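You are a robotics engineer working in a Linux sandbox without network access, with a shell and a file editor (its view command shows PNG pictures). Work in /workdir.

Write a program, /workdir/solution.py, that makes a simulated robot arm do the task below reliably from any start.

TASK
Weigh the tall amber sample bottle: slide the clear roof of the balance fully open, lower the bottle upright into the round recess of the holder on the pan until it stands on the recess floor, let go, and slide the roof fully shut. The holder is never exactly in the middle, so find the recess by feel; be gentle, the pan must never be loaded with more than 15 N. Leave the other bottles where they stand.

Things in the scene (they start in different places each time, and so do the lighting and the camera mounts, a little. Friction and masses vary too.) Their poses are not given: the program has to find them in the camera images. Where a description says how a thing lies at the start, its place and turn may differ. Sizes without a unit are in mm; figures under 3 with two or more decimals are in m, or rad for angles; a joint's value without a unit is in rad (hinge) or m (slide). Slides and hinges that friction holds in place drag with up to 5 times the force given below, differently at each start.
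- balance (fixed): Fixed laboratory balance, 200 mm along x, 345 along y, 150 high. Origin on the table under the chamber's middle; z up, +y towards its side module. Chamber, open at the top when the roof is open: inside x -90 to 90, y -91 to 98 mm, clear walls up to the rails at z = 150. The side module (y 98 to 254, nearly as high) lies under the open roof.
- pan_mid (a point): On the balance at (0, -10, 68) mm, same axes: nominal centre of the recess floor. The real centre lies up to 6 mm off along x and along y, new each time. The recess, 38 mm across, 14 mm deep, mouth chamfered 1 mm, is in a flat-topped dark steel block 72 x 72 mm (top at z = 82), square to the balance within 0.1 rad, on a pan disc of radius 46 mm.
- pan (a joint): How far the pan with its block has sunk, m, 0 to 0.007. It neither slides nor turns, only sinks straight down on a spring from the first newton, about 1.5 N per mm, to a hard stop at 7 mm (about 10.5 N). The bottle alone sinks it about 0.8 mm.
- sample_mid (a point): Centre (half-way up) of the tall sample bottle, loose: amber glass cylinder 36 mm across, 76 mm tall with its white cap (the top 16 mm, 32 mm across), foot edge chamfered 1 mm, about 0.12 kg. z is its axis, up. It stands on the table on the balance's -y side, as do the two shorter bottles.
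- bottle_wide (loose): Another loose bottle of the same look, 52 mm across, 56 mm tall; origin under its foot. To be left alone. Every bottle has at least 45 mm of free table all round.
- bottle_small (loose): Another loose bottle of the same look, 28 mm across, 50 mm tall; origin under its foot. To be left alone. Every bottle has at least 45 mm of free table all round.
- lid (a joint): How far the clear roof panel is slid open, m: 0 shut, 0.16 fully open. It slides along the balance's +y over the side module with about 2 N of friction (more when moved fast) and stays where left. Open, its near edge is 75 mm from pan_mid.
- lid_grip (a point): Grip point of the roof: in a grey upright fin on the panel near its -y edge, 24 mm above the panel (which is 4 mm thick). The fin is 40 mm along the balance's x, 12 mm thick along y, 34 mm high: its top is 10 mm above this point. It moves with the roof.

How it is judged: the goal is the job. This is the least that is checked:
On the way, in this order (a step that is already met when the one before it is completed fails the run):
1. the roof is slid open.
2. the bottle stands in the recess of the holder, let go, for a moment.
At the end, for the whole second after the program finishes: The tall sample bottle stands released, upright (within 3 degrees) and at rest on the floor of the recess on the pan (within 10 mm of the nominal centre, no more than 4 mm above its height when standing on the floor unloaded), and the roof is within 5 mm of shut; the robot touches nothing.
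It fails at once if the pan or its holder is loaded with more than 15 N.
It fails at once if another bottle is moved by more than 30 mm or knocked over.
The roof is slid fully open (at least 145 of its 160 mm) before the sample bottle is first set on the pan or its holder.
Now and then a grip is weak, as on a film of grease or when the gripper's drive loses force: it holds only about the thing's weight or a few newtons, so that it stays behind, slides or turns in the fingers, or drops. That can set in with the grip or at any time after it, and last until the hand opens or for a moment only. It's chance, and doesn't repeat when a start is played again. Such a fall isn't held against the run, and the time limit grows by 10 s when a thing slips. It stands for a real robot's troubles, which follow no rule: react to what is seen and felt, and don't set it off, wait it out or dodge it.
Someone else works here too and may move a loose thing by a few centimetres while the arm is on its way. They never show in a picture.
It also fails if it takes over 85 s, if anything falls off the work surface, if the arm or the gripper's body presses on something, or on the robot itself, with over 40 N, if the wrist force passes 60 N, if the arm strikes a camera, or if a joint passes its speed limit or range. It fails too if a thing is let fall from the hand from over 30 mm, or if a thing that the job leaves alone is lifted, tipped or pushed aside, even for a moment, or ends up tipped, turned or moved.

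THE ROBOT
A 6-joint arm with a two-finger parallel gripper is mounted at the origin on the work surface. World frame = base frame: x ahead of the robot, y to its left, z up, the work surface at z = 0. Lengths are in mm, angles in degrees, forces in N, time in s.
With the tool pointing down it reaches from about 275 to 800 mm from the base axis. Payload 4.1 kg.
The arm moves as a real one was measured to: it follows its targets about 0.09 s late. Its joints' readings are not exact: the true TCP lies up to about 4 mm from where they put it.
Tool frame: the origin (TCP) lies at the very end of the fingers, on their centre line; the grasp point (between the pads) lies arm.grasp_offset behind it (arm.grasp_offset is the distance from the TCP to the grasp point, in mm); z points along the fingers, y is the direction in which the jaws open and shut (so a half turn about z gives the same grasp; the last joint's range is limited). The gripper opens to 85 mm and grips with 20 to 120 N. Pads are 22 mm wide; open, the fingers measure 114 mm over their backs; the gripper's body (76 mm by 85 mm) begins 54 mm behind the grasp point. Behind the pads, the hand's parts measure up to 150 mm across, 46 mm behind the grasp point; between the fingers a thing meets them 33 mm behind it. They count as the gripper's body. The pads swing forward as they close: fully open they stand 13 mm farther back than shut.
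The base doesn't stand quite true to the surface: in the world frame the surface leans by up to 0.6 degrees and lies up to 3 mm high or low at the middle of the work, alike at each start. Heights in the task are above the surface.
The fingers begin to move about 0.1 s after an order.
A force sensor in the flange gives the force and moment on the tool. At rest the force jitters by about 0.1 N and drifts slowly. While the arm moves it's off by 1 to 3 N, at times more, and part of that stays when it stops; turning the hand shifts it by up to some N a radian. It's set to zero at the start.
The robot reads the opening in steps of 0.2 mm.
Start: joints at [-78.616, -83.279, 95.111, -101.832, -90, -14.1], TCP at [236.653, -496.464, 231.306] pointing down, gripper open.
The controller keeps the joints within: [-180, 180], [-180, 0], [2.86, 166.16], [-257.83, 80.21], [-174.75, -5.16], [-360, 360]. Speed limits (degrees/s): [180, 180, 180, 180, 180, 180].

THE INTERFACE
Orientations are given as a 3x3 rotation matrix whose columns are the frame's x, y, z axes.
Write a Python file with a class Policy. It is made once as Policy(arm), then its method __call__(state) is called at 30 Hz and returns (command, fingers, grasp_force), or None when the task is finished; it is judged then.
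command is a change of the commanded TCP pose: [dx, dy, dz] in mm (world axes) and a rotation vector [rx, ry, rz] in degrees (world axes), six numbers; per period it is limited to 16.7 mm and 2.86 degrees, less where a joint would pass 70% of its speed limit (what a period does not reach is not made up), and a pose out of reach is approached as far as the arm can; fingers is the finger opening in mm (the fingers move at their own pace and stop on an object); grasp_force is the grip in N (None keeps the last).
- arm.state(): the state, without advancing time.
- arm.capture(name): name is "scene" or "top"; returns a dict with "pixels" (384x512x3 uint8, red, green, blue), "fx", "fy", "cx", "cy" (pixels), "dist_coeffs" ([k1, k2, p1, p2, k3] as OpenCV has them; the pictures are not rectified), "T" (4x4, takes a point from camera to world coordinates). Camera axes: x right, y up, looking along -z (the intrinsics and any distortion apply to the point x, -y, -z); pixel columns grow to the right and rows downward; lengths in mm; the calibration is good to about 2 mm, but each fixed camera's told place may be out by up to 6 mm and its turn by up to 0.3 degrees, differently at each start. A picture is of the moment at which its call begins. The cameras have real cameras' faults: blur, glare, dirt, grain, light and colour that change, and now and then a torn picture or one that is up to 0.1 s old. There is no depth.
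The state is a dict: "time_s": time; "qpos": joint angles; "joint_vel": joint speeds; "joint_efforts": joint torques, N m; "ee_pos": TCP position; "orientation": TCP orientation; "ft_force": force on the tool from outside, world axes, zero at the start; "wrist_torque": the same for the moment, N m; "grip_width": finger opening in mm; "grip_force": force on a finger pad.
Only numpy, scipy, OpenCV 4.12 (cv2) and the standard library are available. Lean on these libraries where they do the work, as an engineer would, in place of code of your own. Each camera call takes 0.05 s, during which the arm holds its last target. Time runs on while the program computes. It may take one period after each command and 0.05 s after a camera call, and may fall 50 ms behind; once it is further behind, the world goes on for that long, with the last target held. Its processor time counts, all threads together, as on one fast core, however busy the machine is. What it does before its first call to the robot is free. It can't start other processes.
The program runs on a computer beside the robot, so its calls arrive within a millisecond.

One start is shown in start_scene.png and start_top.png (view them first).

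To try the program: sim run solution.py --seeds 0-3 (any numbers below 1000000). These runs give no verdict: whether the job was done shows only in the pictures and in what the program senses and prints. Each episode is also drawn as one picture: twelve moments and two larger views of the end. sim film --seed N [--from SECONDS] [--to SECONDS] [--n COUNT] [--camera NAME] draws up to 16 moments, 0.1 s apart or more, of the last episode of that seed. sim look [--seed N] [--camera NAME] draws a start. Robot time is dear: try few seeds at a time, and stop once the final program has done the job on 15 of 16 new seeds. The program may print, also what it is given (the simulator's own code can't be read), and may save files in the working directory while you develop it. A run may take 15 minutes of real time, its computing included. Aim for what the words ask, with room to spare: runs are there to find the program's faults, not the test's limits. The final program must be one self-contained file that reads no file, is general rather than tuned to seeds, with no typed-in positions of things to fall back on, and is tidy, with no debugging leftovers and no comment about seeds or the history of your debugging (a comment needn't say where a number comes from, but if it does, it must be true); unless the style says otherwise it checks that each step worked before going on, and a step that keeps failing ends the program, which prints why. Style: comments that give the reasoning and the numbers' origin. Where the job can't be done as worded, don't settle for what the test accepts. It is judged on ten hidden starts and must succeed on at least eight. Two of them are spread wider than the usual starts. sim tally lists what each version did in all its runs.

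View /workdir/start_scene.png

View /workdir/start_top.png

```bash
cd /workdir; ls -la; sim --help; sim run --help; sim look --help; sim film --help; nproc; python3 -c "import cv2,scipy,numpy;print(cv2.__version__,scipy.__version__,numpy.__version__)"
```

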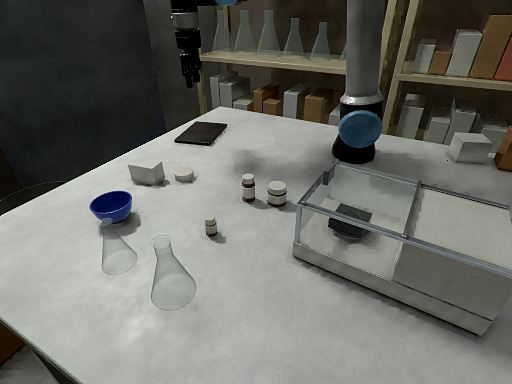

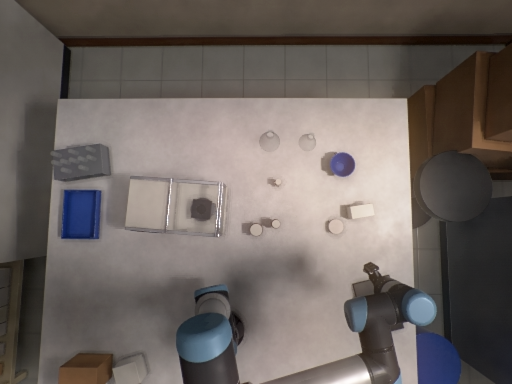

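```text
total 496
drwxr-xr-x  3 agent agent   4096 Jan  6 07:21 .
drwxr-xr-x 23 root  root    4096 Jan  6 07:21 ..
drwxr-xr-x  2 agent agent   4096 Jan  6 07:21 pics
-rw-r--r--  1 agent agent 297517 Jan  1  1970 start_scene.png
-rw-r--r--  1 agent agent 196225 Jan  1  1970 start_top.png
usage: sim [-h] {run,look,film,tally} ...

positional arguments:
  {run,look,film,tally}

options:
  -h, --help            show this help message and exit
usage: sim run [-h] [--seeds SEEDS] [--film] program

positional arguments:
  program

options:
  -h, --help     show this help message and exit
  --seeds SEEDS
  --film
usage: sim look [-h] [--seed SEED] [--camera CAMERA]

options:
  -h, --help       show this help message and exit
  --seed SEED
  --camera CAMERA
usage: sim film [-h] [--seed SEED] [--from START] [--to STOP] [--n N]
                [--camera CAMERA]

options:
  -h, --help       show this help message and exit
  --seed SEED
  --from START
  --to STOP
  --n N
  --camera CAMERA
4
4.12.0 1.16.1 2.3.5
```

```bash
cd /workdir; mkdir -p data; cat > cap.py <<'E'
import numpy as np, pickle, time, os
class Policy:
    def __init__(s, arm):
        s.arm=arm
        d={'state':arm.state(),'go':arm.grasp_offset}
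        for n in('scene','top'):
            d[n]=[arm.capture(n) for _ in range(4)]
        k=len(os.listdir('data'))
        pickle.dump(d,open('data/c%03d_%d.pkl'%(k,os.getpid()),'wb'))
        print(k,os.getpid(),d['state'],d['go'],[a for a in dir(arm) if a[0]!='_'])
        for n in('scene','top'): print({k:v for k,v in d[n][0].items() if k!='pixels'})
    def __call__(s,st): return None
E
sim run cap.py --seeds 0-1; ls data pics; sim look --seed 2; sim tally
```

```text
seed 0: ran (1.7 s)
  peaks (forces smoothed over 0.04 s; joint_speed as a share of its limit): {'wrist_N': 0.03, 'joint_speed': 0.0}
  printed:
    1 866 {'time_s': 0.0, 'qpos': array([ -78.6164558 ,  -83.28010307,   95.11282746, -101.83155975,
            -90.00021046,  -14.10301235]), 'joint_vel': array([ 0.08049587, -0.0538106 , -0.16833684, -0.10013963, -0.15806017,
            0.00902653]), 'joint_efforts': array([-1.86748996e-01, -2.76741106e+01, -2.26985354e+01, -2.53245481e+00,
            1.59464861e-04,  3.43536309e-03]), 'ee_pos': array([ 236.64246154, -496.45507201,  231.29665076]), 'orientation': array([[ 4.30299309e-01, -9.02686271e-01, -7.61296267e-06],
           [-9.02686271e-01, -4.30299309e-01,  1.92019225e-05],
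           [-2.06091644e-05, -1.39045708e-06, -1.00000000e+00]]), 'ft_force': array([0., 0., 0.]), 'wrist_torque': array([-8.14615141e-05, -1.14618953e-03,  6.93341966e-04]), 'grip_force': 0.0, 'grip_width': 85.45899999999999} 18.700000000000003 ['MotionError', 'capture', 'grasp_offset', 'state']
    {'fx': 293.08000000000004, 'fy': 293.168, 'cx': 257.48400000000004, 'cy': 186.324, 'dist_coeffs': array([-0.0326 ,  0.03686, -0.00016, -0.00024, -0.01284]), 'T': array([[-4.95597389e-01, -5.22292986e-01,  6.93969210e-01,
             9.78780057e+02],
           [ 8.68426612e-01, -3.11574413e-01,  3.85689779e-01,
             1.31010483e+02],
           [ 1.47799829e-02,  7.93808177e-01,  6.07988593e-01,
             5.17799244e+02],
           [ 0.00000000e+00,  0.00000000e+00,  0.00000000e+00,
             1.00000000e+00]])}
    {'fx': 313.44800000000004, 'fy': 313.03200000000004, 'cx': 255.484, 'cy': 190.44400000000002, 'dist_coeffs': array([-0.05131,  0.06301, -0.00028,  0.00131, -0.0217 ]), 'T': array([[-7.34375982e-03,  9.95308887e-01, -9.64691045e-02,
             4.21084224e+02],
           [-9.99954157e-01, -7.90214784e-03, -5.40748061e-03,
            -1.45143775e+02],
           [-6.14442664e-03,  9.64249708e-02,  9.95321290e-01,
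             1.25779469e+03],
           [ 0.00000000e+00,  0.00000000e+00,  0.00000000e+00,
             1.00000000e+00]])}
seed 1: ran (1.7 s)
  peaks (forces smoothed over 0.04 s; joint_speed as a share of its limit): {'wrist_N': 0.03, 'joint_speed': 0.0}
  printed:
    0 867 {'time_s': 0.0, 'qpos': array([ -78.6150807 ,  -83.27872797,   95.11145236, -101.83293484,
            -89.99952291,  -14.09957461]), 'joint_vel': array([-0.0363706 ,  0.02857211, -0.14341123, -0.03683752,  0.16714276,
            0.15648519]), 'joint_efforts': array([-1.84896655e-01, -2.76853117e+01, -2.26943078e+01, -2.53118628e+00,
            9.59858501e-03,  7.97309322e-03]), 'ee_pos': array([ 236.66088753, -496.46510791,  231.29785703]), 'orientation': array([[ 4.30266812e-01, -9.02701762e-01,  8.88803812e-06],
           [-9.02701762e-01, -4.30266812e-01, -1.95722442e-06],
           [ 5.59101776e-06, -7.18111895e-06, -1.00000000e+00]]), 'ft_force': array([0., 0., 0.]), 'wrist_torque': array([0.01328499, 0.00885615, 0.00500593]), 'grip_force': 0.0, 'grip_width': 85.45899999999999} 18.700000000000003 ['MotionError', 'capture', 'grasp_offset', 'state']
    {'fx': 293.08000000000004, 'fy': 293.168, 'cx': 257.48400000000004, 'cy': 186.324, 'dist_coeffs': array([-0.0326 ,  0.03686, -0.00016, -0.00024, -0.01284]), 'T': array([[-4.46304486e-01, -5.16902042e-01,  7.30496123e-01,
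             9.82010571e+02],
           [ 8.94781564e-01, -2.69945132e-01,  3.55662170e-01,
             1.07641777e+02],
           [ 1.33513708e-02,  8.12368085e-01,  5.82992140e-01,
             4.80793593e+02],
           [ 0.00000000e+00,  0.00000000e+00,  0.00000000e+00,
             1.00000000e+00]])}
    {'fx': 313.44800000000004, 'fy': 313.03200000000004, 'cx': 255.484, 'cy': 190.44400000000002, 'dist_coeffs': array([-0.05131,  0.06301, -0.00028,  0.00131, -0.0217 ]), 'T': array([[-2.04250069e-02,  9.94263282e-01, -1.04992119e-01,
             4.02672465e+02],
           [-9.99742523e-01, -2.13493283e-02, -7.68729380e-03,
            -1.35067551e+02],
           [-9.88470517e-03,  1.04808073e-01,  9.94443342e-01,
             1.27957520e+03],
           [ 0.00000000e+00,  0.00000000e+00,  0.00000000e+00,
             1.00000000e+00]])}
2 run
data:
c000_867.pkl
c001_866.pkl

pics:
picture: /workdir/pics/look_1.png
version 1, cap.py: 2 runs, on seeds 0-1; peak wrist force 0 N, highest fall 0 mm, largest shift of a thing to be left alone 0 mm
The program as it stands hasn't run.
```

```bash
cd /workdir; sed -i "s/^        k=len.*/        k=int(time.time()*1000)%100000000/; s/^        print(k.*/        print(k,os.getpid())/; /for n in('scene','top'): print/d" cap.py; sim run cap.py --seeds 2-11 | grep -v peaks; ls data; python3 -c "
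import cv2;print(cv2.imread('pics/look_1.png').shape)"
```

View /workdir/pics/look_1.png

```text
seed 2: ran (1.7 s)
  printed:
    20122415 1799
seed 3: ran (1.7 s)
  printed:
    20124239 1798
seed 4: ran (1.7 s)
  printed:
    20124196 1802
seed 5: ran (1.7 s)
  printed:
    20124068 1800
seed 6: ran (1.7 s)
  printed:
    20129635 3192
seed 7: ran (1.7 s)
  printed:
    20130858 3501
seed 8: ran (1.7 s)
  printed:
    20132055 3504
seed 9: ran (1.7 s)
  printed:
    20131162 3507
seed 10: ran (1.7 s)
  printed:
    20136480 4651
seed 11: ran (1.7 s)
  printed:
    20136973 5051
10 run
c000_867.pkl
c001_866.pkl
c20122415_1799.pkl
c20124068_1800.pkl
c20124196_1802.pkl
c20124239_1798.pkl
c20129635_3192.pkl
c20130858_3501.pkl
c20131162_3507.pkl
c20132055_3504.pkl
c20136480_4651.pkl
c20136973_5051.pkl
(384, 512, 3)
```

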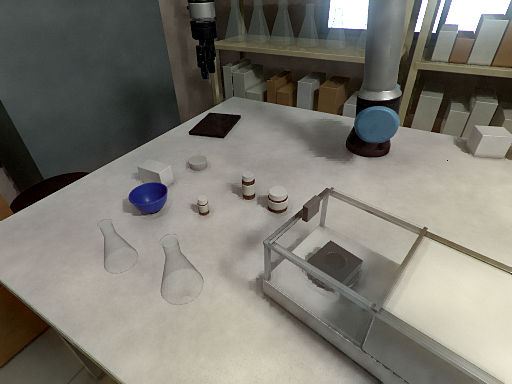

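```bash
cd /workdir/data; i=0; for p in 866 867 1799 1798 1802 1800 3192 3501 3504 3507 4651 5051; do mv c*_$p.pkl s$i.pkl; i=$((i+1)); done; cd ..; cat > v.py <<'E'
import pickle,cv2,numpy as np
D=[pickle.load(open(f'data/s{i}.pkl','rb')) for i in range(12)]
def grid(L,n): return np.vstack([np.hstack(L[i:i+n]) for i in range(0,len(L),n)])
cv2.imwrite('pics/a.png',grid([d['scene'][0]['pixels'][...,::-1] for d in D],3))
cv2.imwrite('pics/b.png',grid([cv2.resize(d['top'][0]['pixels'][110:290,90:350,::-1],None,fx=2.5,fy=2.5,interpolation=cv2.INTER_CUBIC) for d in D],3))
E
python3 v.py
```

View /workdir/pics/a.png

View /workdir/pics/b.png

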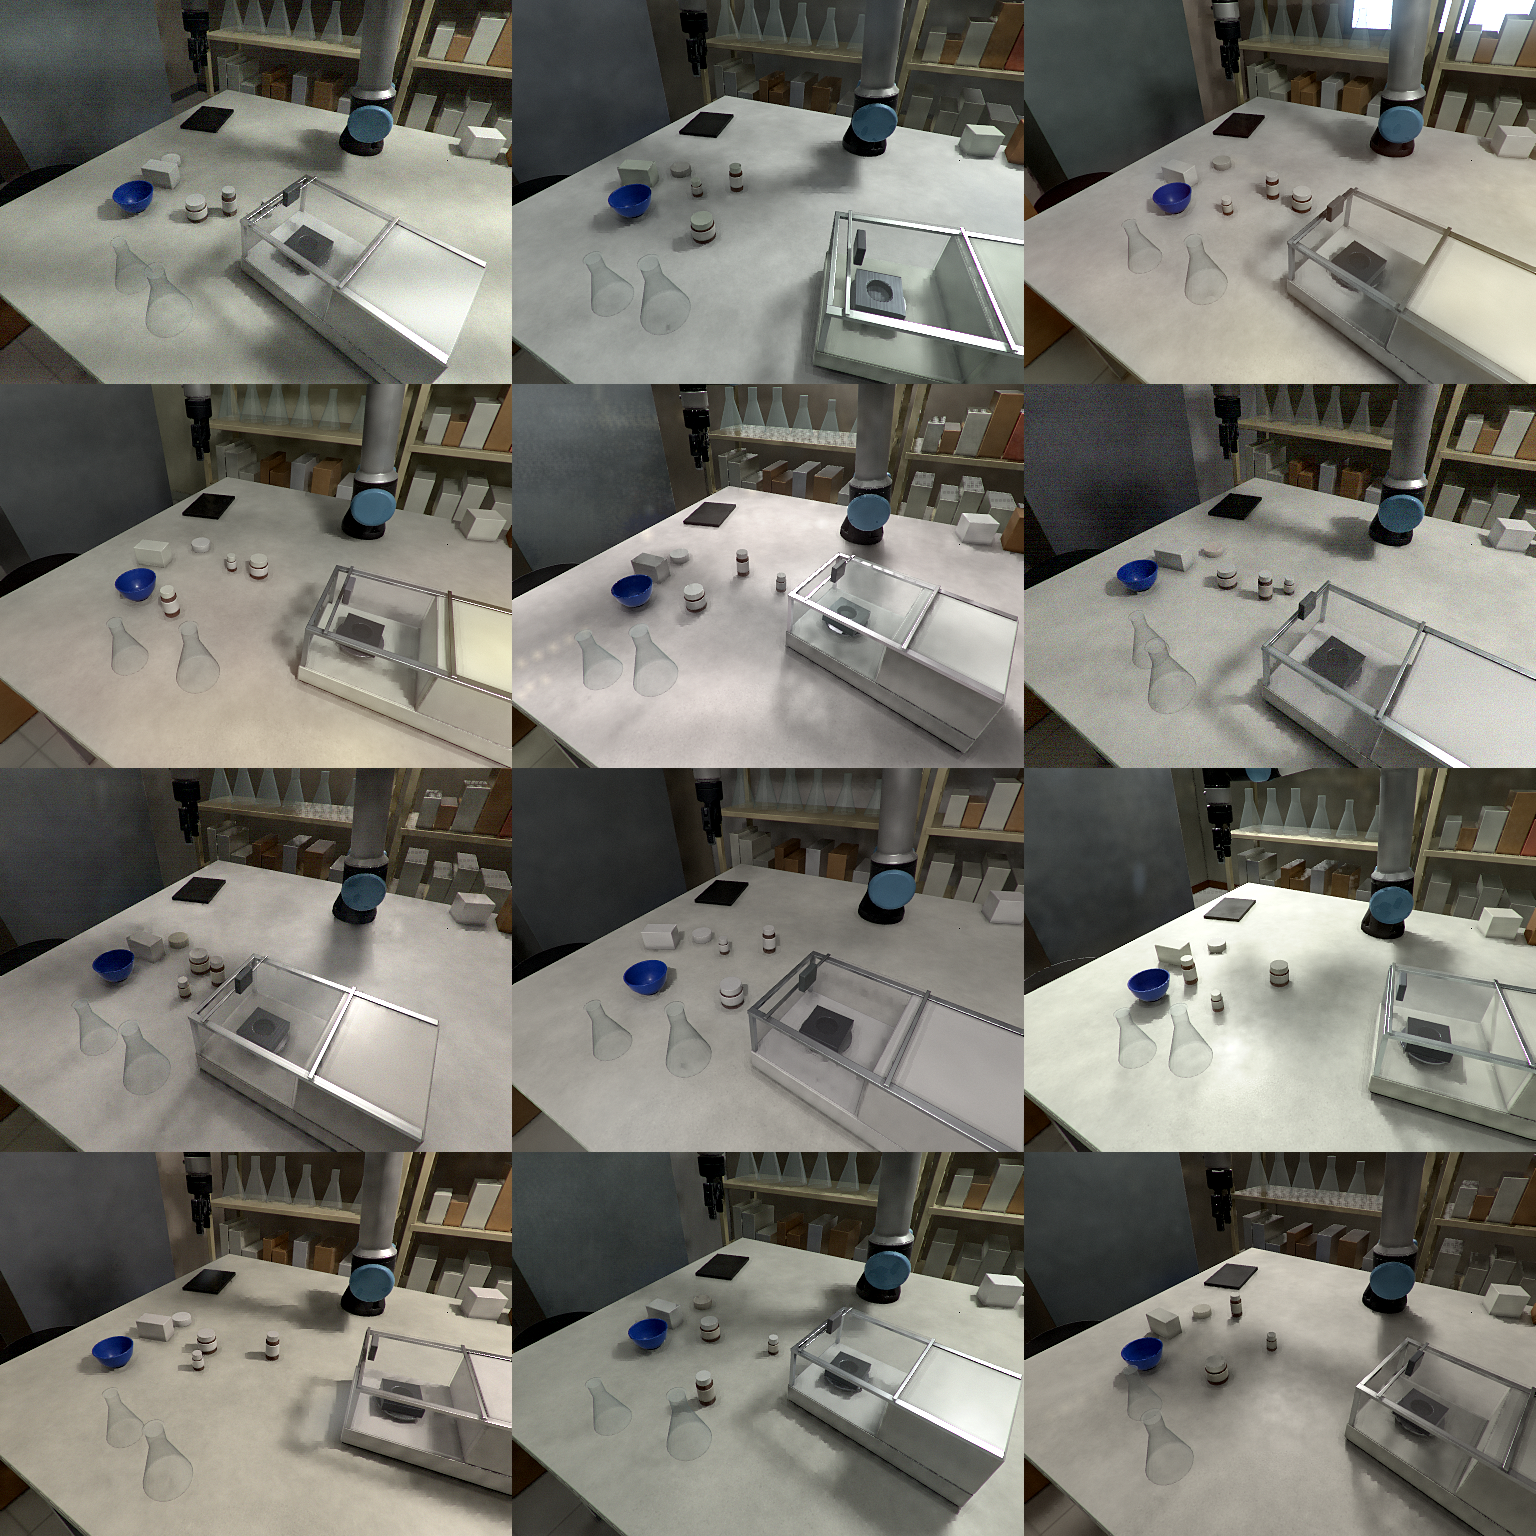

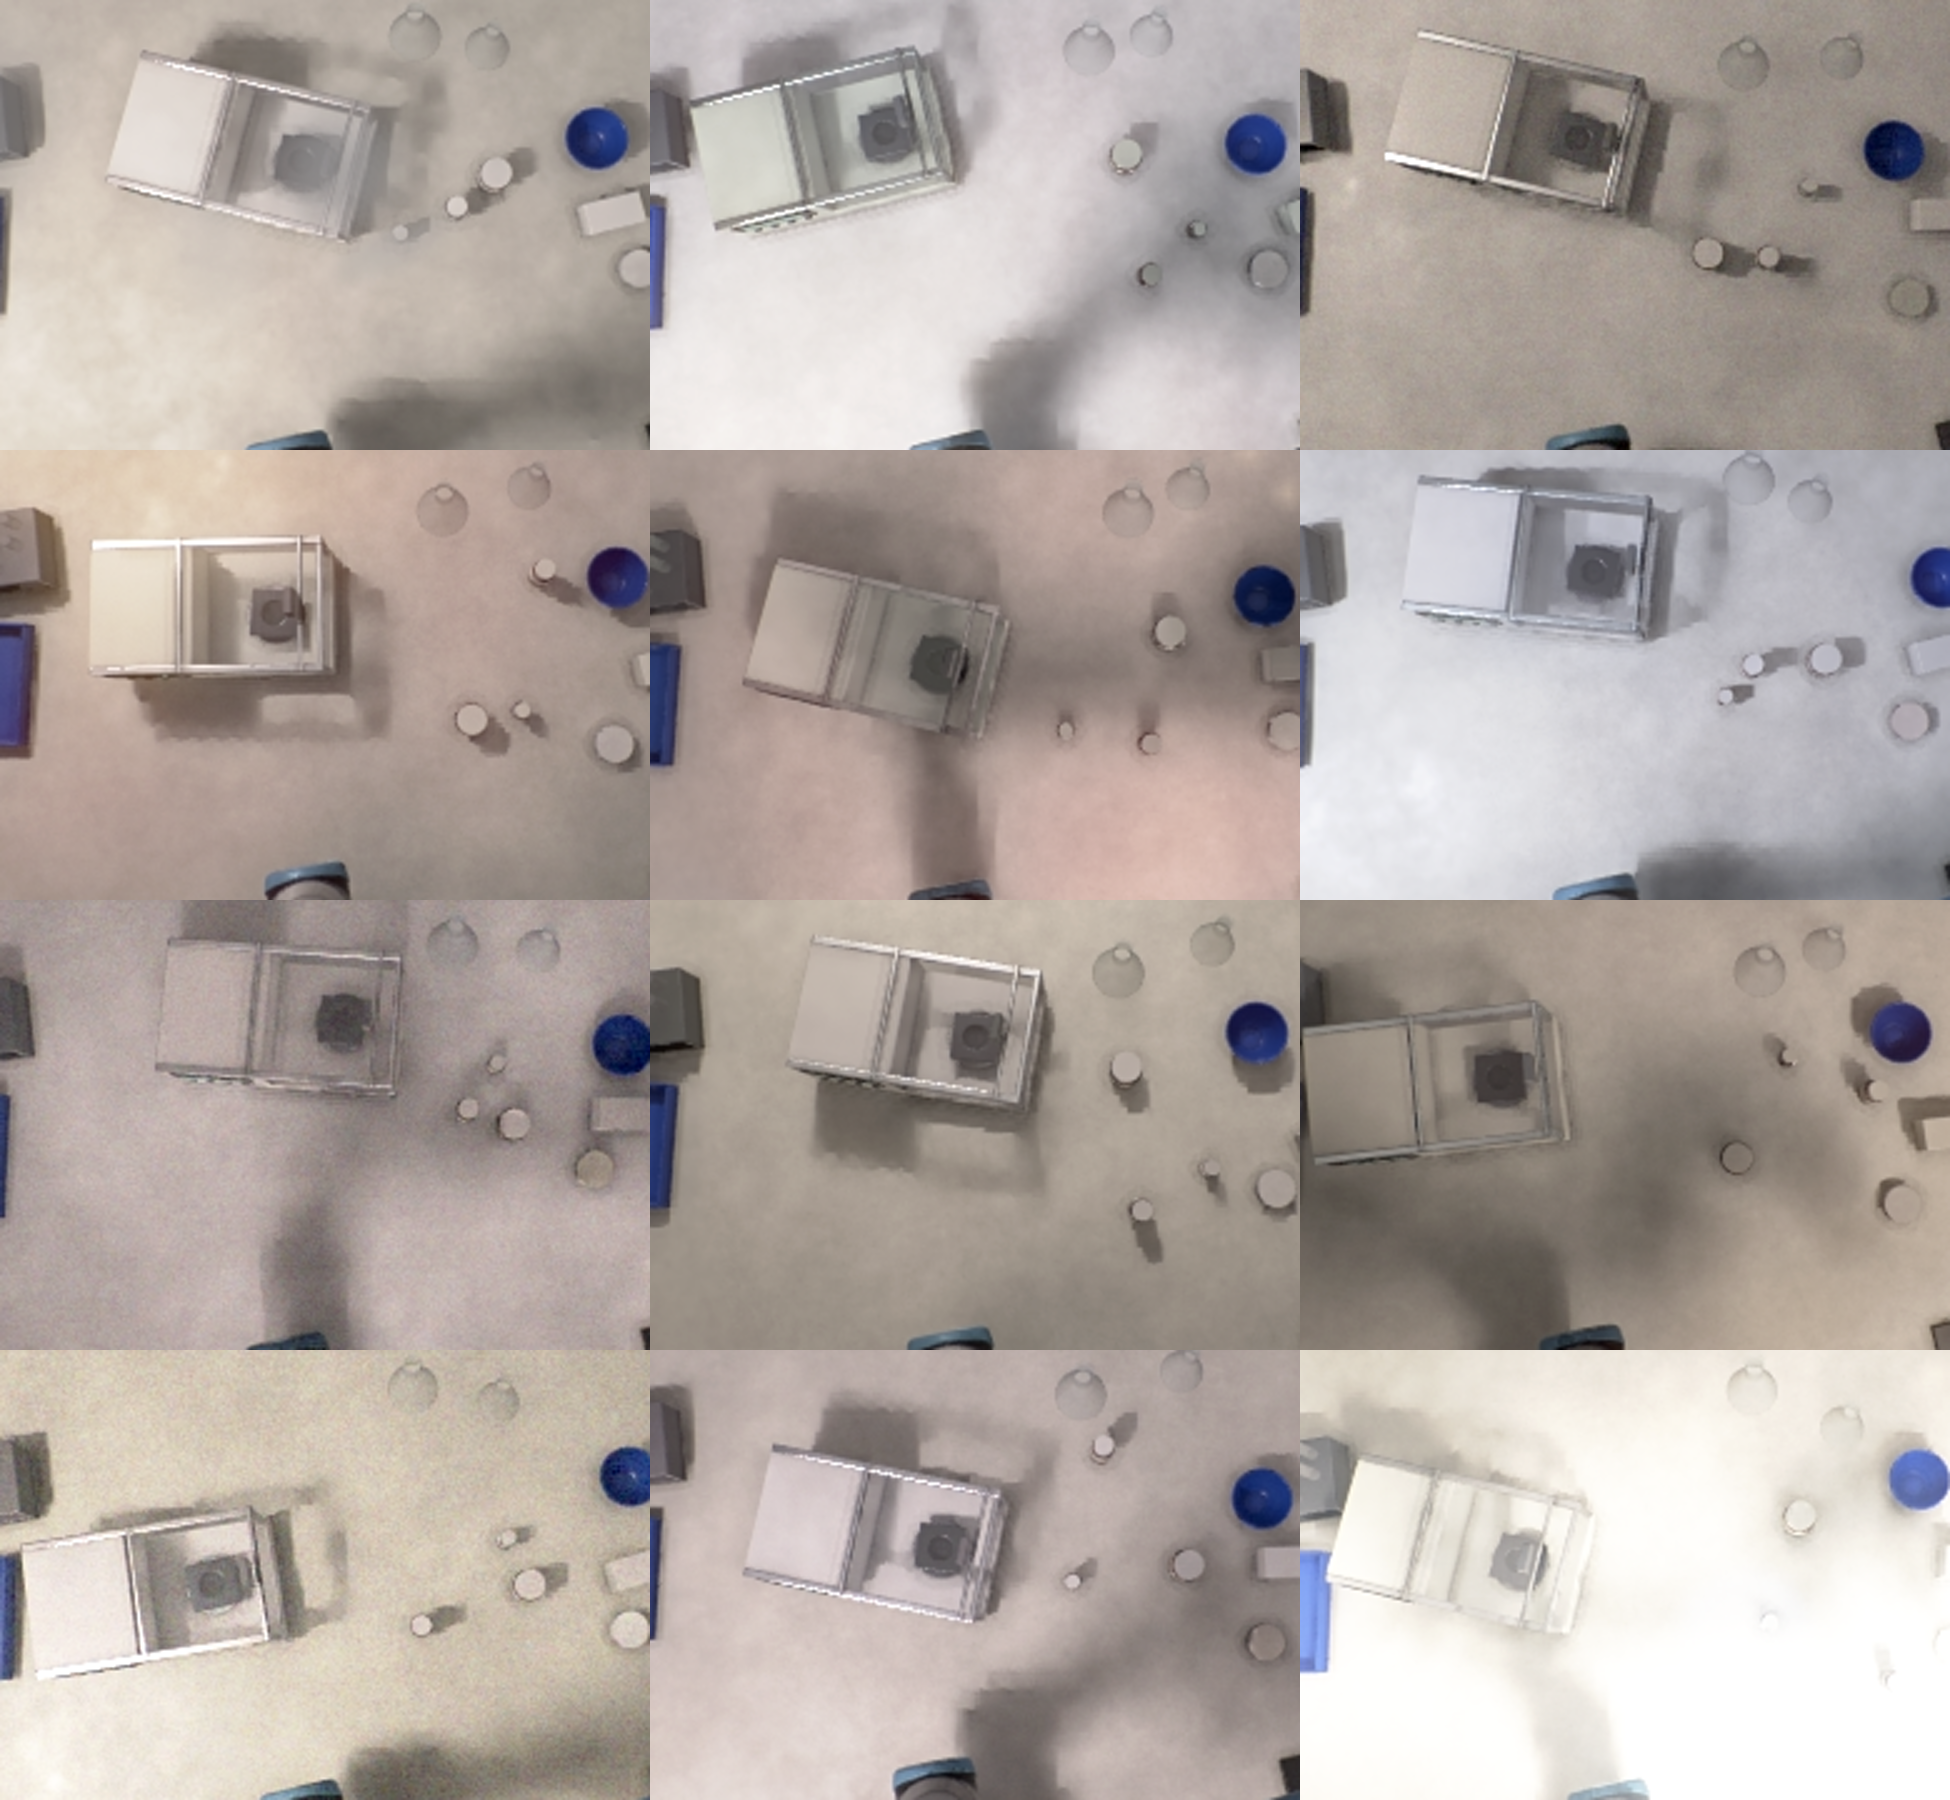

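```bash
cd /workdir; cat > v.py <<'E'
import pickle,cv2,numpy as np
D=[pickle.load(open(f'data/s{i}.pkl','rb')) for i in range(12)]
def grid(L,n): return np.vstack([np.hstack(L[i:i+n]) for i in range(0,len(L),n)])
def m(d,n): return np.mean([c['pixels'] for c in d[n]],0).astype(np.uint8)[...,::-1]
cv2.imwrite('pics/a.png',grid([cv2.resize(m(D[i],'scene')[150:384,230:512],None,fx=3.5,fy=3.5,interpolation=cv2.INTER_CUBIC) for i in (0,1,4,7)],2))
cv2.imwrite('pics/b.png',grid([cv2.resize(m(D[i],'scene')[140:260,140:300],None,fx=4,fy=4,interpolation=cv2.INTER_CUBIC) for i in range(12)],3))
E
python3 v.py
```

View /workdir/pics/a.png

View /workdir/pics/b.png

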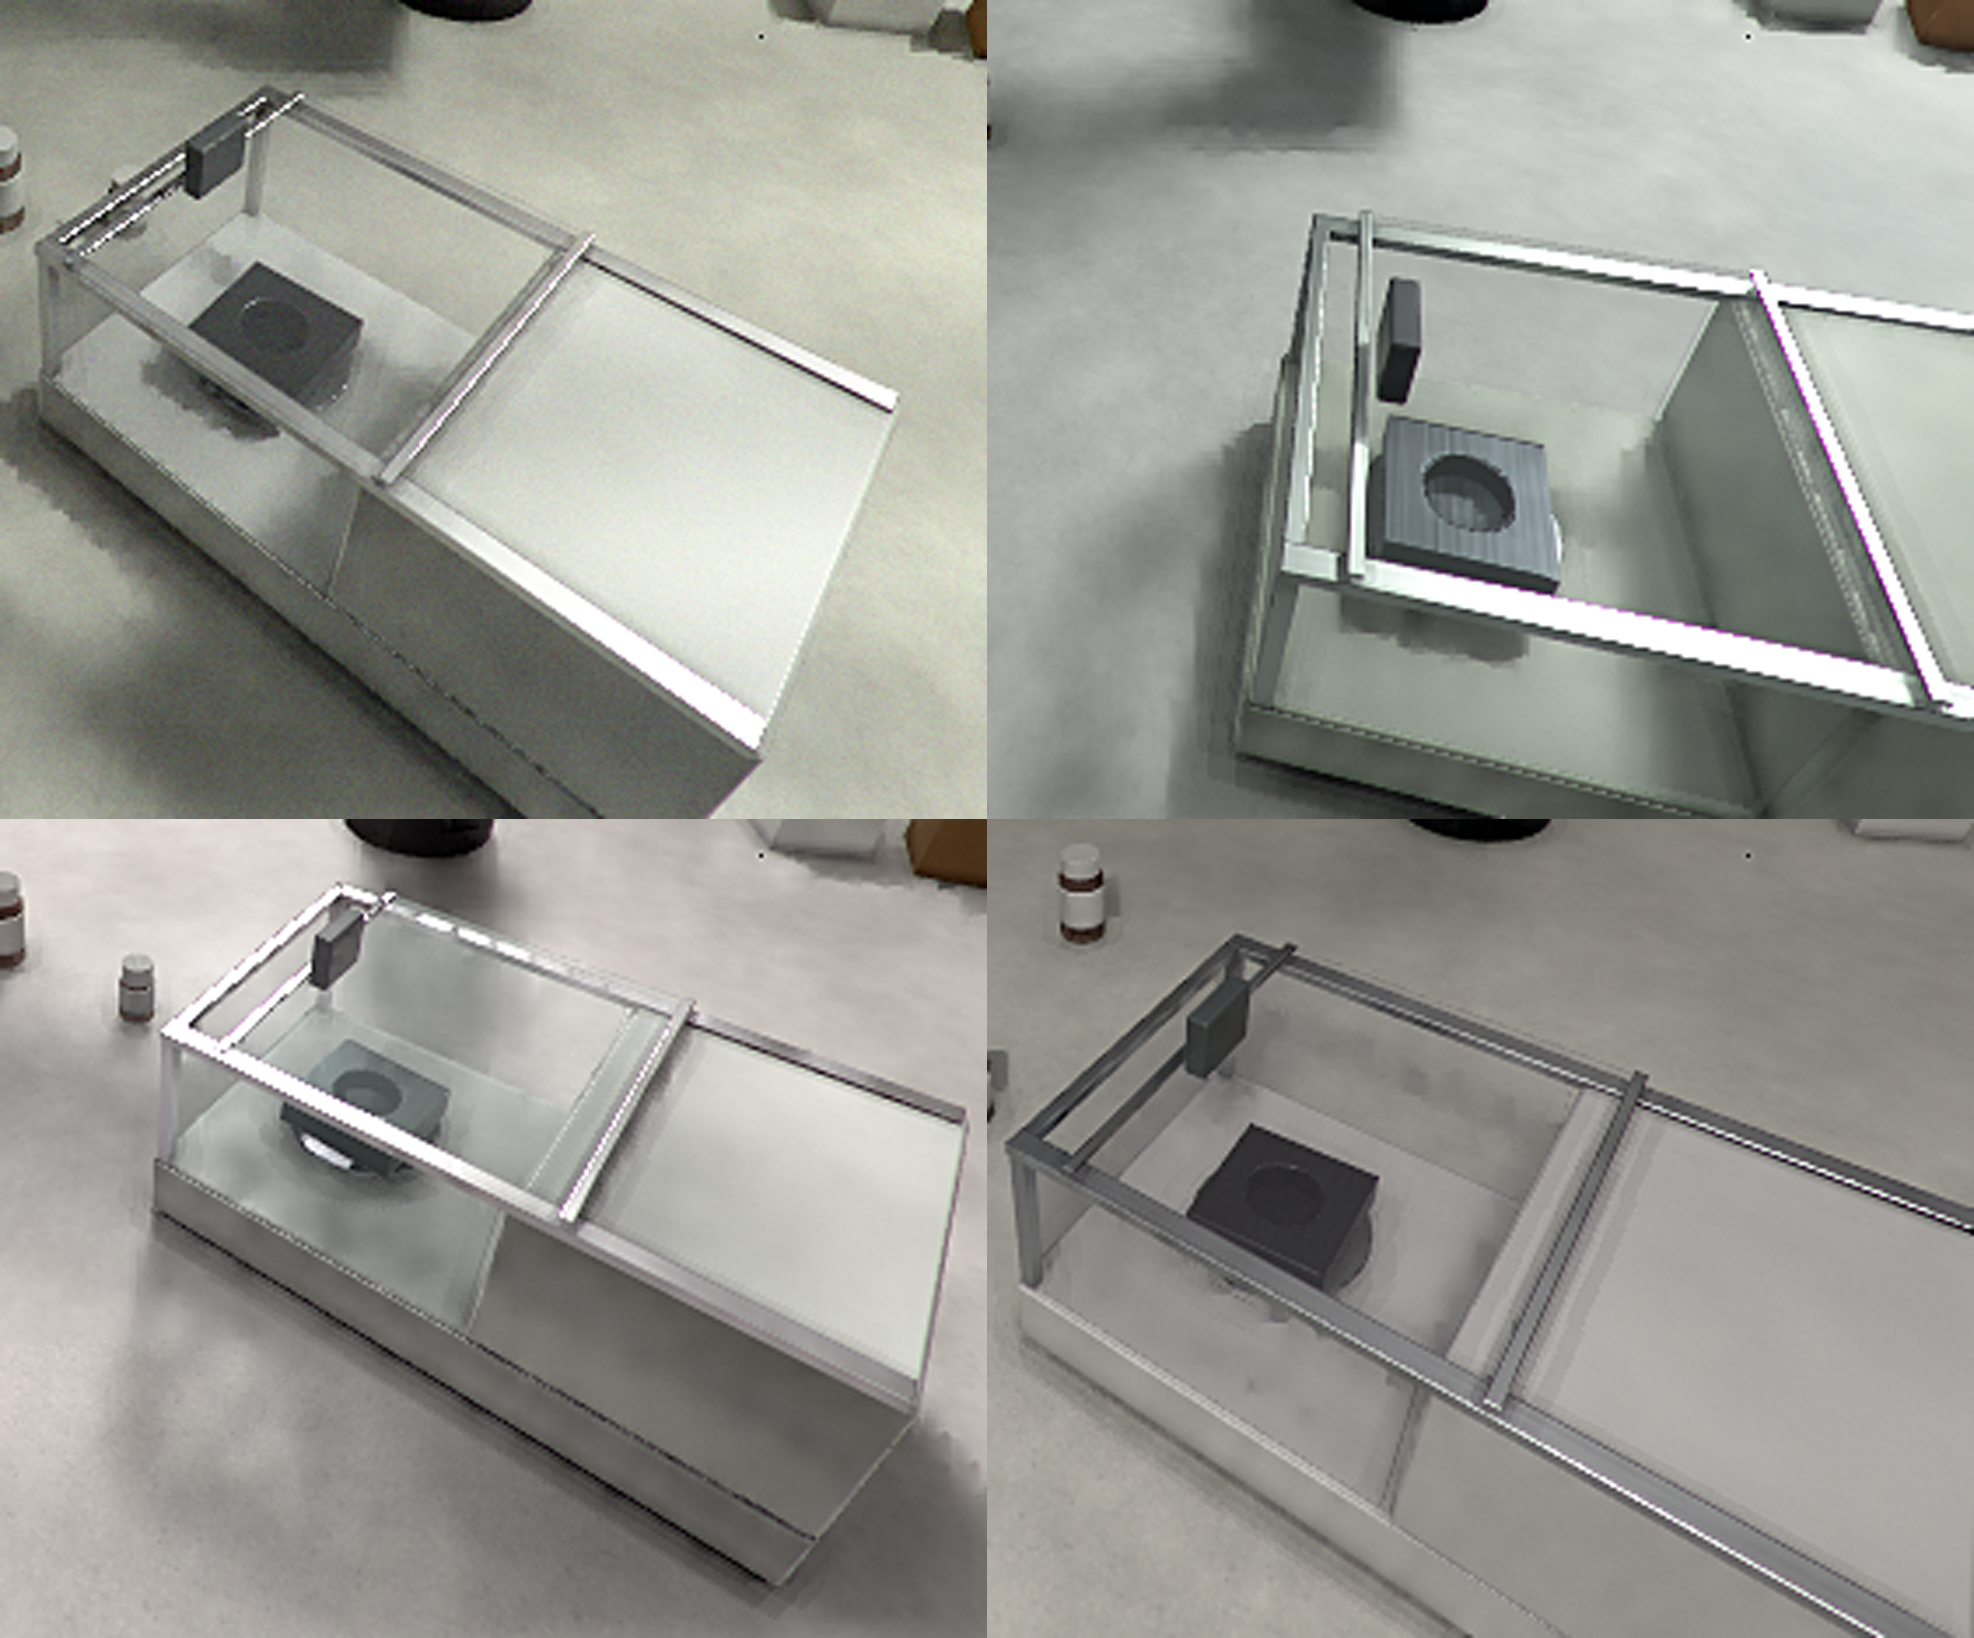

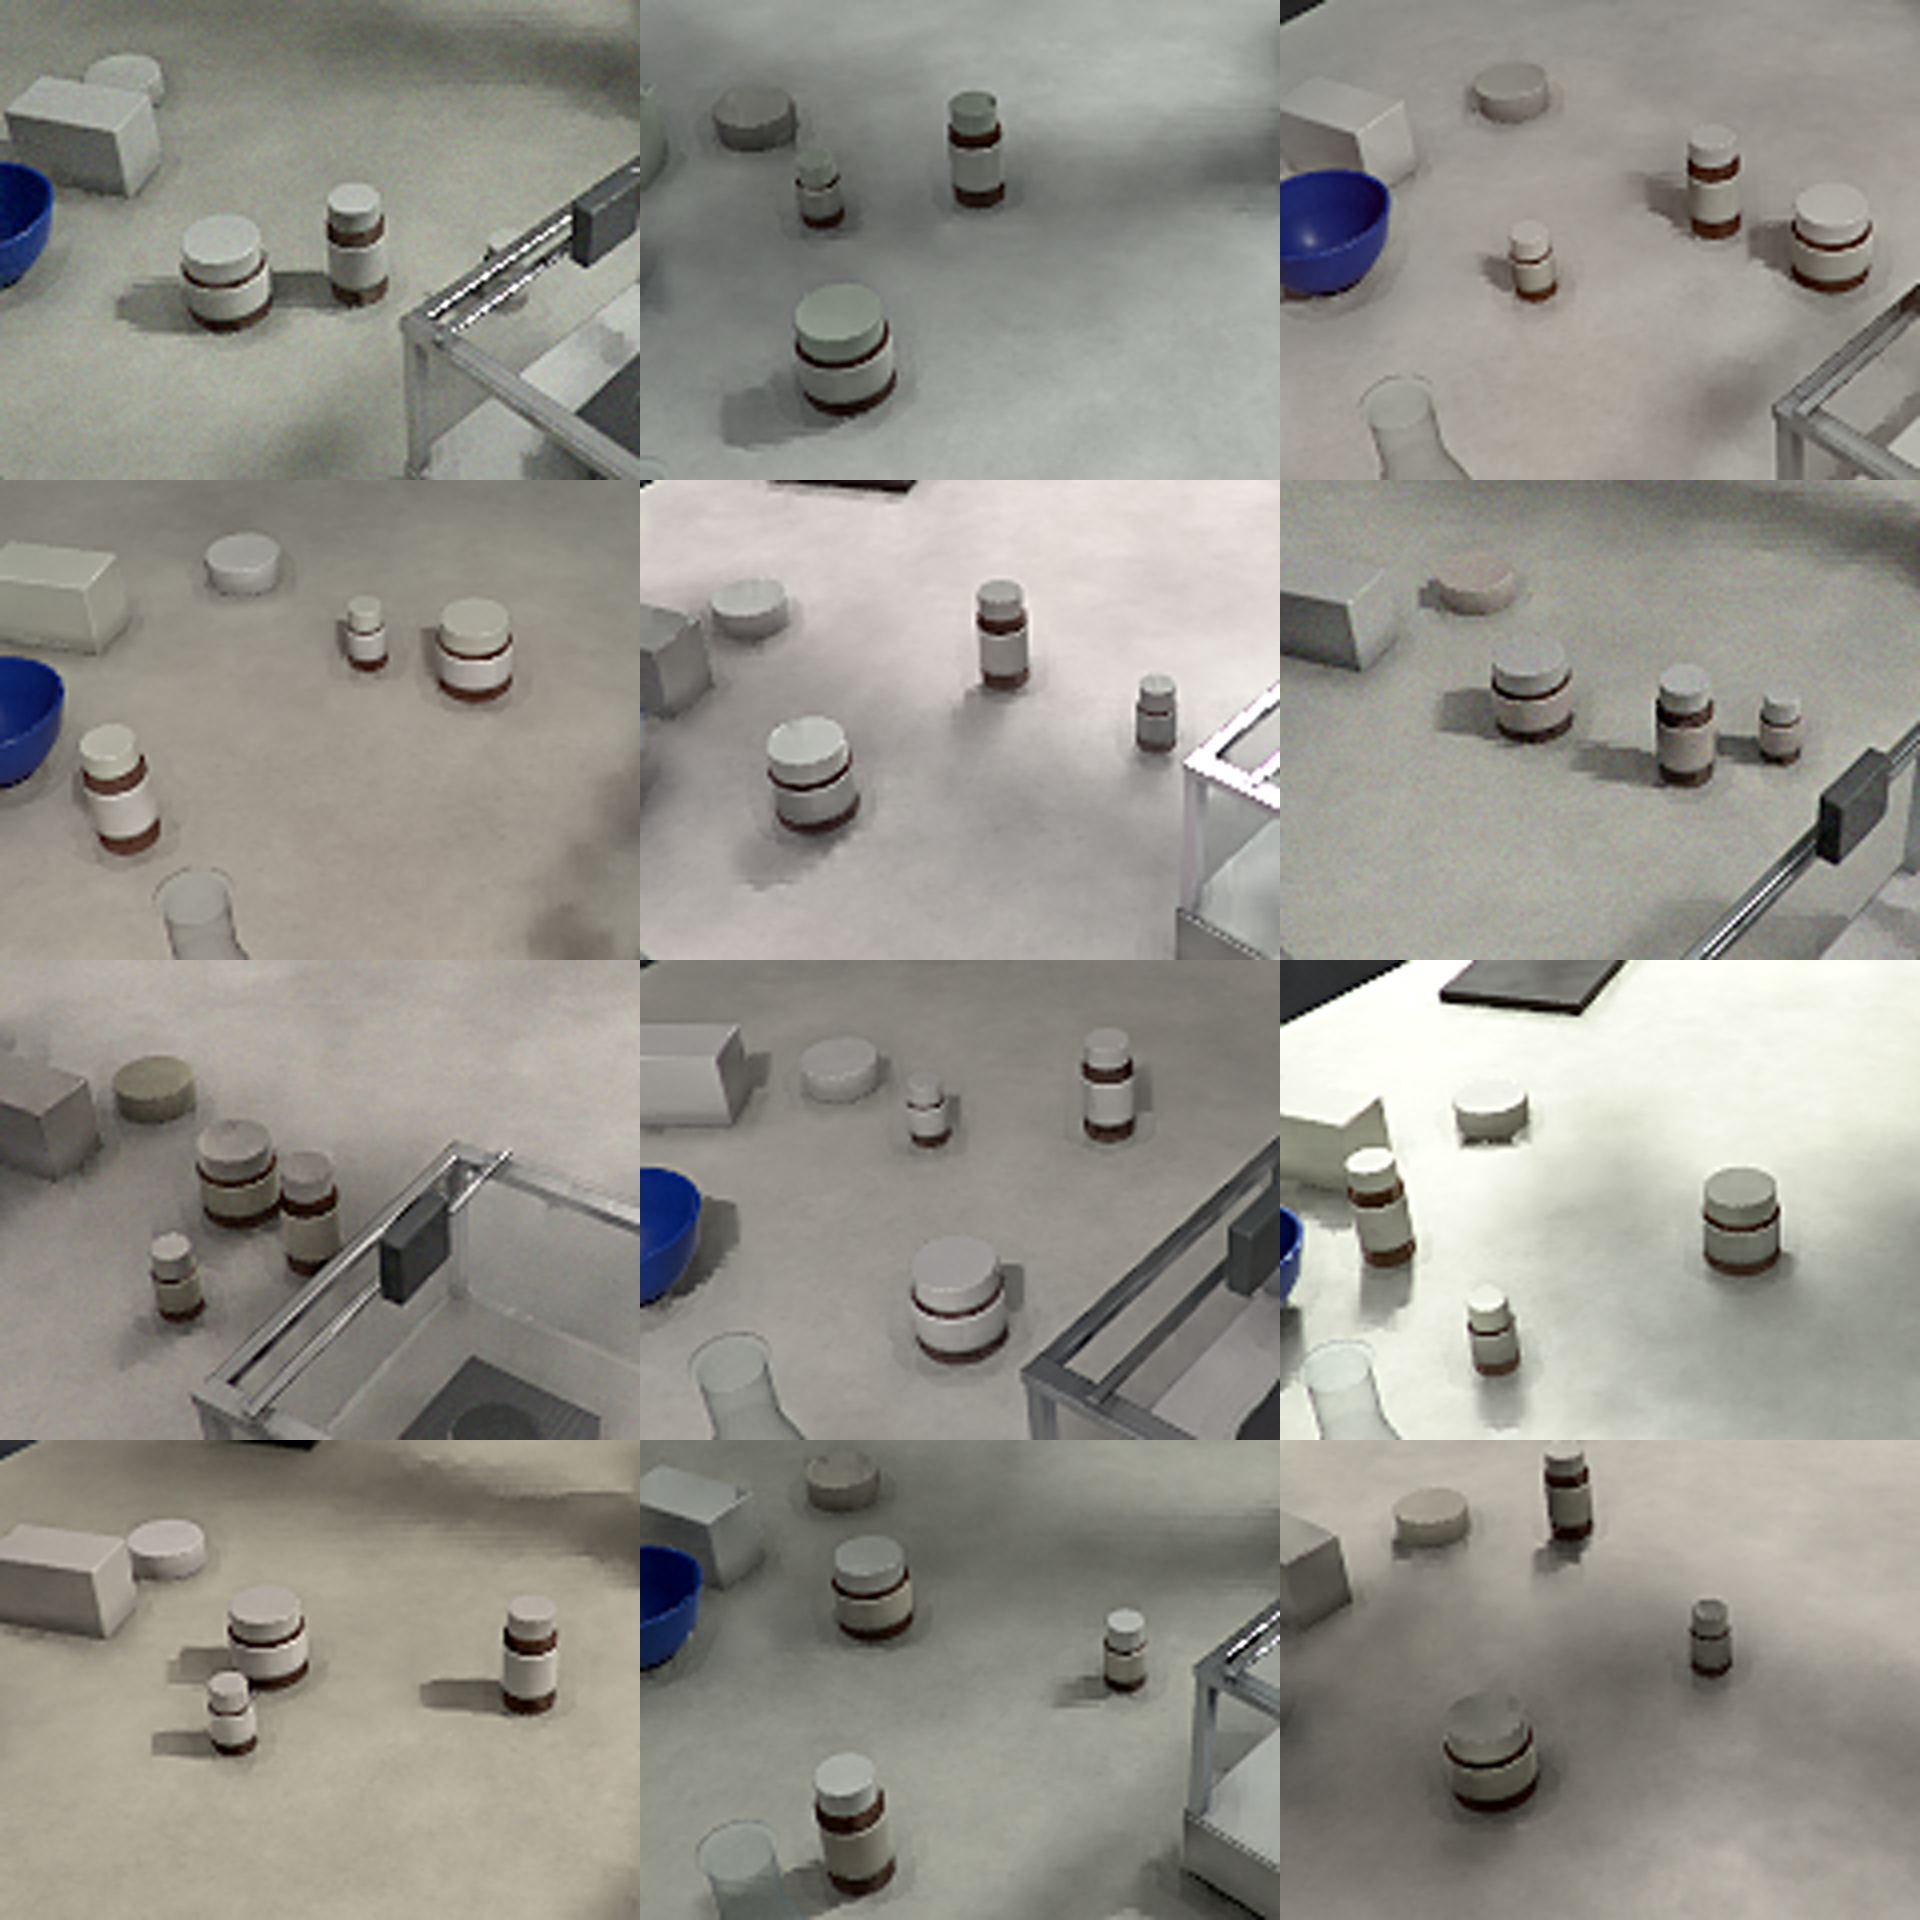

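```bash
cd /workdir; cat > g.py <<'E'
import pickle,cv2,numpy as np
from scipy.optimize import minimize
from scipy.ndimage import map_coordinates
D=[pickle.load(open(f'data/s{i}.pkl','rb')) for i in range(12)]
def grid(L,n): return np.vstack([np.hstack(L[i:i+n]) for i in range(0,len(L),n)])
def m(d,n): return np.mean([c['pixels'] for c in d[n]],0).astype(np.uint8)[...,::-1].copy()
def proj(c,P):
    T=c['T'];q=(P-T[:3,3])@T[:3,:3];x=q[...,0]/-q[...,2];y=q[...,1]/q[...,2]
    k1,k2,p1,p2,k3=c['dist_coeffs'];r=x*x+y*y;f=1+r*(k1+r*(k2+r*k3))
    return np.stack([c['fx']*(x*f+2*p1*x*y+p2*(r+2*x*x))+c['cx'],c['fy']*(y*f+p1*(r+2*y*y)+2*p2*x*y)+c['cy']],-1)
def back(c,uv,z):
    K=np.array([[c['fx'],0,c['cx']],[0,c['fy'],c['cy']],[0,0,1]])
    x,y=cv2.undistortPoints(np.array([[uv]],float),K,c['dist_coeffs']).ravel()
    d=c['T'][:3,:3]@[x,-y,-1];o=c['T'][:3,3];return o+d*(z-o[2])/d[2]
if __name__=='__main__':
  for s,o,pts in((4,(0,819),[(160,1030),(340,883),(967,1108),(920,1400)]),(0,(0,0),[(35,243),(268,86),(899,396),(757,750)])):
    c=D[s]['scene'][0]
    P=np.array([back(c,((u-o[0]+.5)/3.5-.5+230,(v-o[1]+.5)/3.5-.5+150),150) for u,v in pts]);print(P.round(),np.linalg.norm(P-np.roll(P,1,0),axis=1))
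    ey=(P[2]+P[3]-P[0]-P[1]);ey/=np.linalg.norm(ey);ex=np.cross(ey,[0,0,1]);O=(P[2]+P[3])/2-254*ey;O[2]=0
    R=np.stack([ex,ey,[0,0,1]],1);print(O,np.degrees(np.arctan2(ex[1],ex[0])))
    out=[]
    for n,pl in(('scene','z'),('top','z'),('scene','x')):
        a,b=np.meshgrid(np.arange(-130,280,1/3),np.arange(-120,120,1/3))
        L=np.stack([b,a,150+0*a],-1) if pl=='z' else np.stack([100+0*a,a,80-b],-1)
        uv=proj(D[s][n][0],L@R.T+O).astype(np.float32);im=cv2.remap(m(D[s],n),uv,None,cv2.INTER_CUBIC)
        for y in range(-100,280,50): cv2.line(im,((y+130)*3,0),((y+130)*3,720),(0,0,255),1)
        for x in (range(-100,101,100) if pl=='z' else (80,30,-20,-70)): cv2.line(im,(0,(x+120)*3),(1230,(x+120)*3),(0,0,255),1)
        out.append(im)
    cv2.imwrite(f'pics/o{s}.png',np.vstack(out))
E
python3 g.py
```

View /workdir/pics/o4.png

```text
[[593. -25. 150.]
 [396.  17. 150.]
 [463. 359. 150.]
 [660. 318. 150.]] [349.87003142 201.55688553 348.36182028 201.41671308]
[512.7576364   89.44172071   0.        ] -11.038911264262863
[[660. -82. 150.]
 [466. -32. 150.]
 [546. 305. 150.]
 [743. 256. 150.]] [348.05879651 199.61755729 346.77465249 202.47447196]
[584.81721616  33.81735355   0.        ] -13.552499957455428
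```

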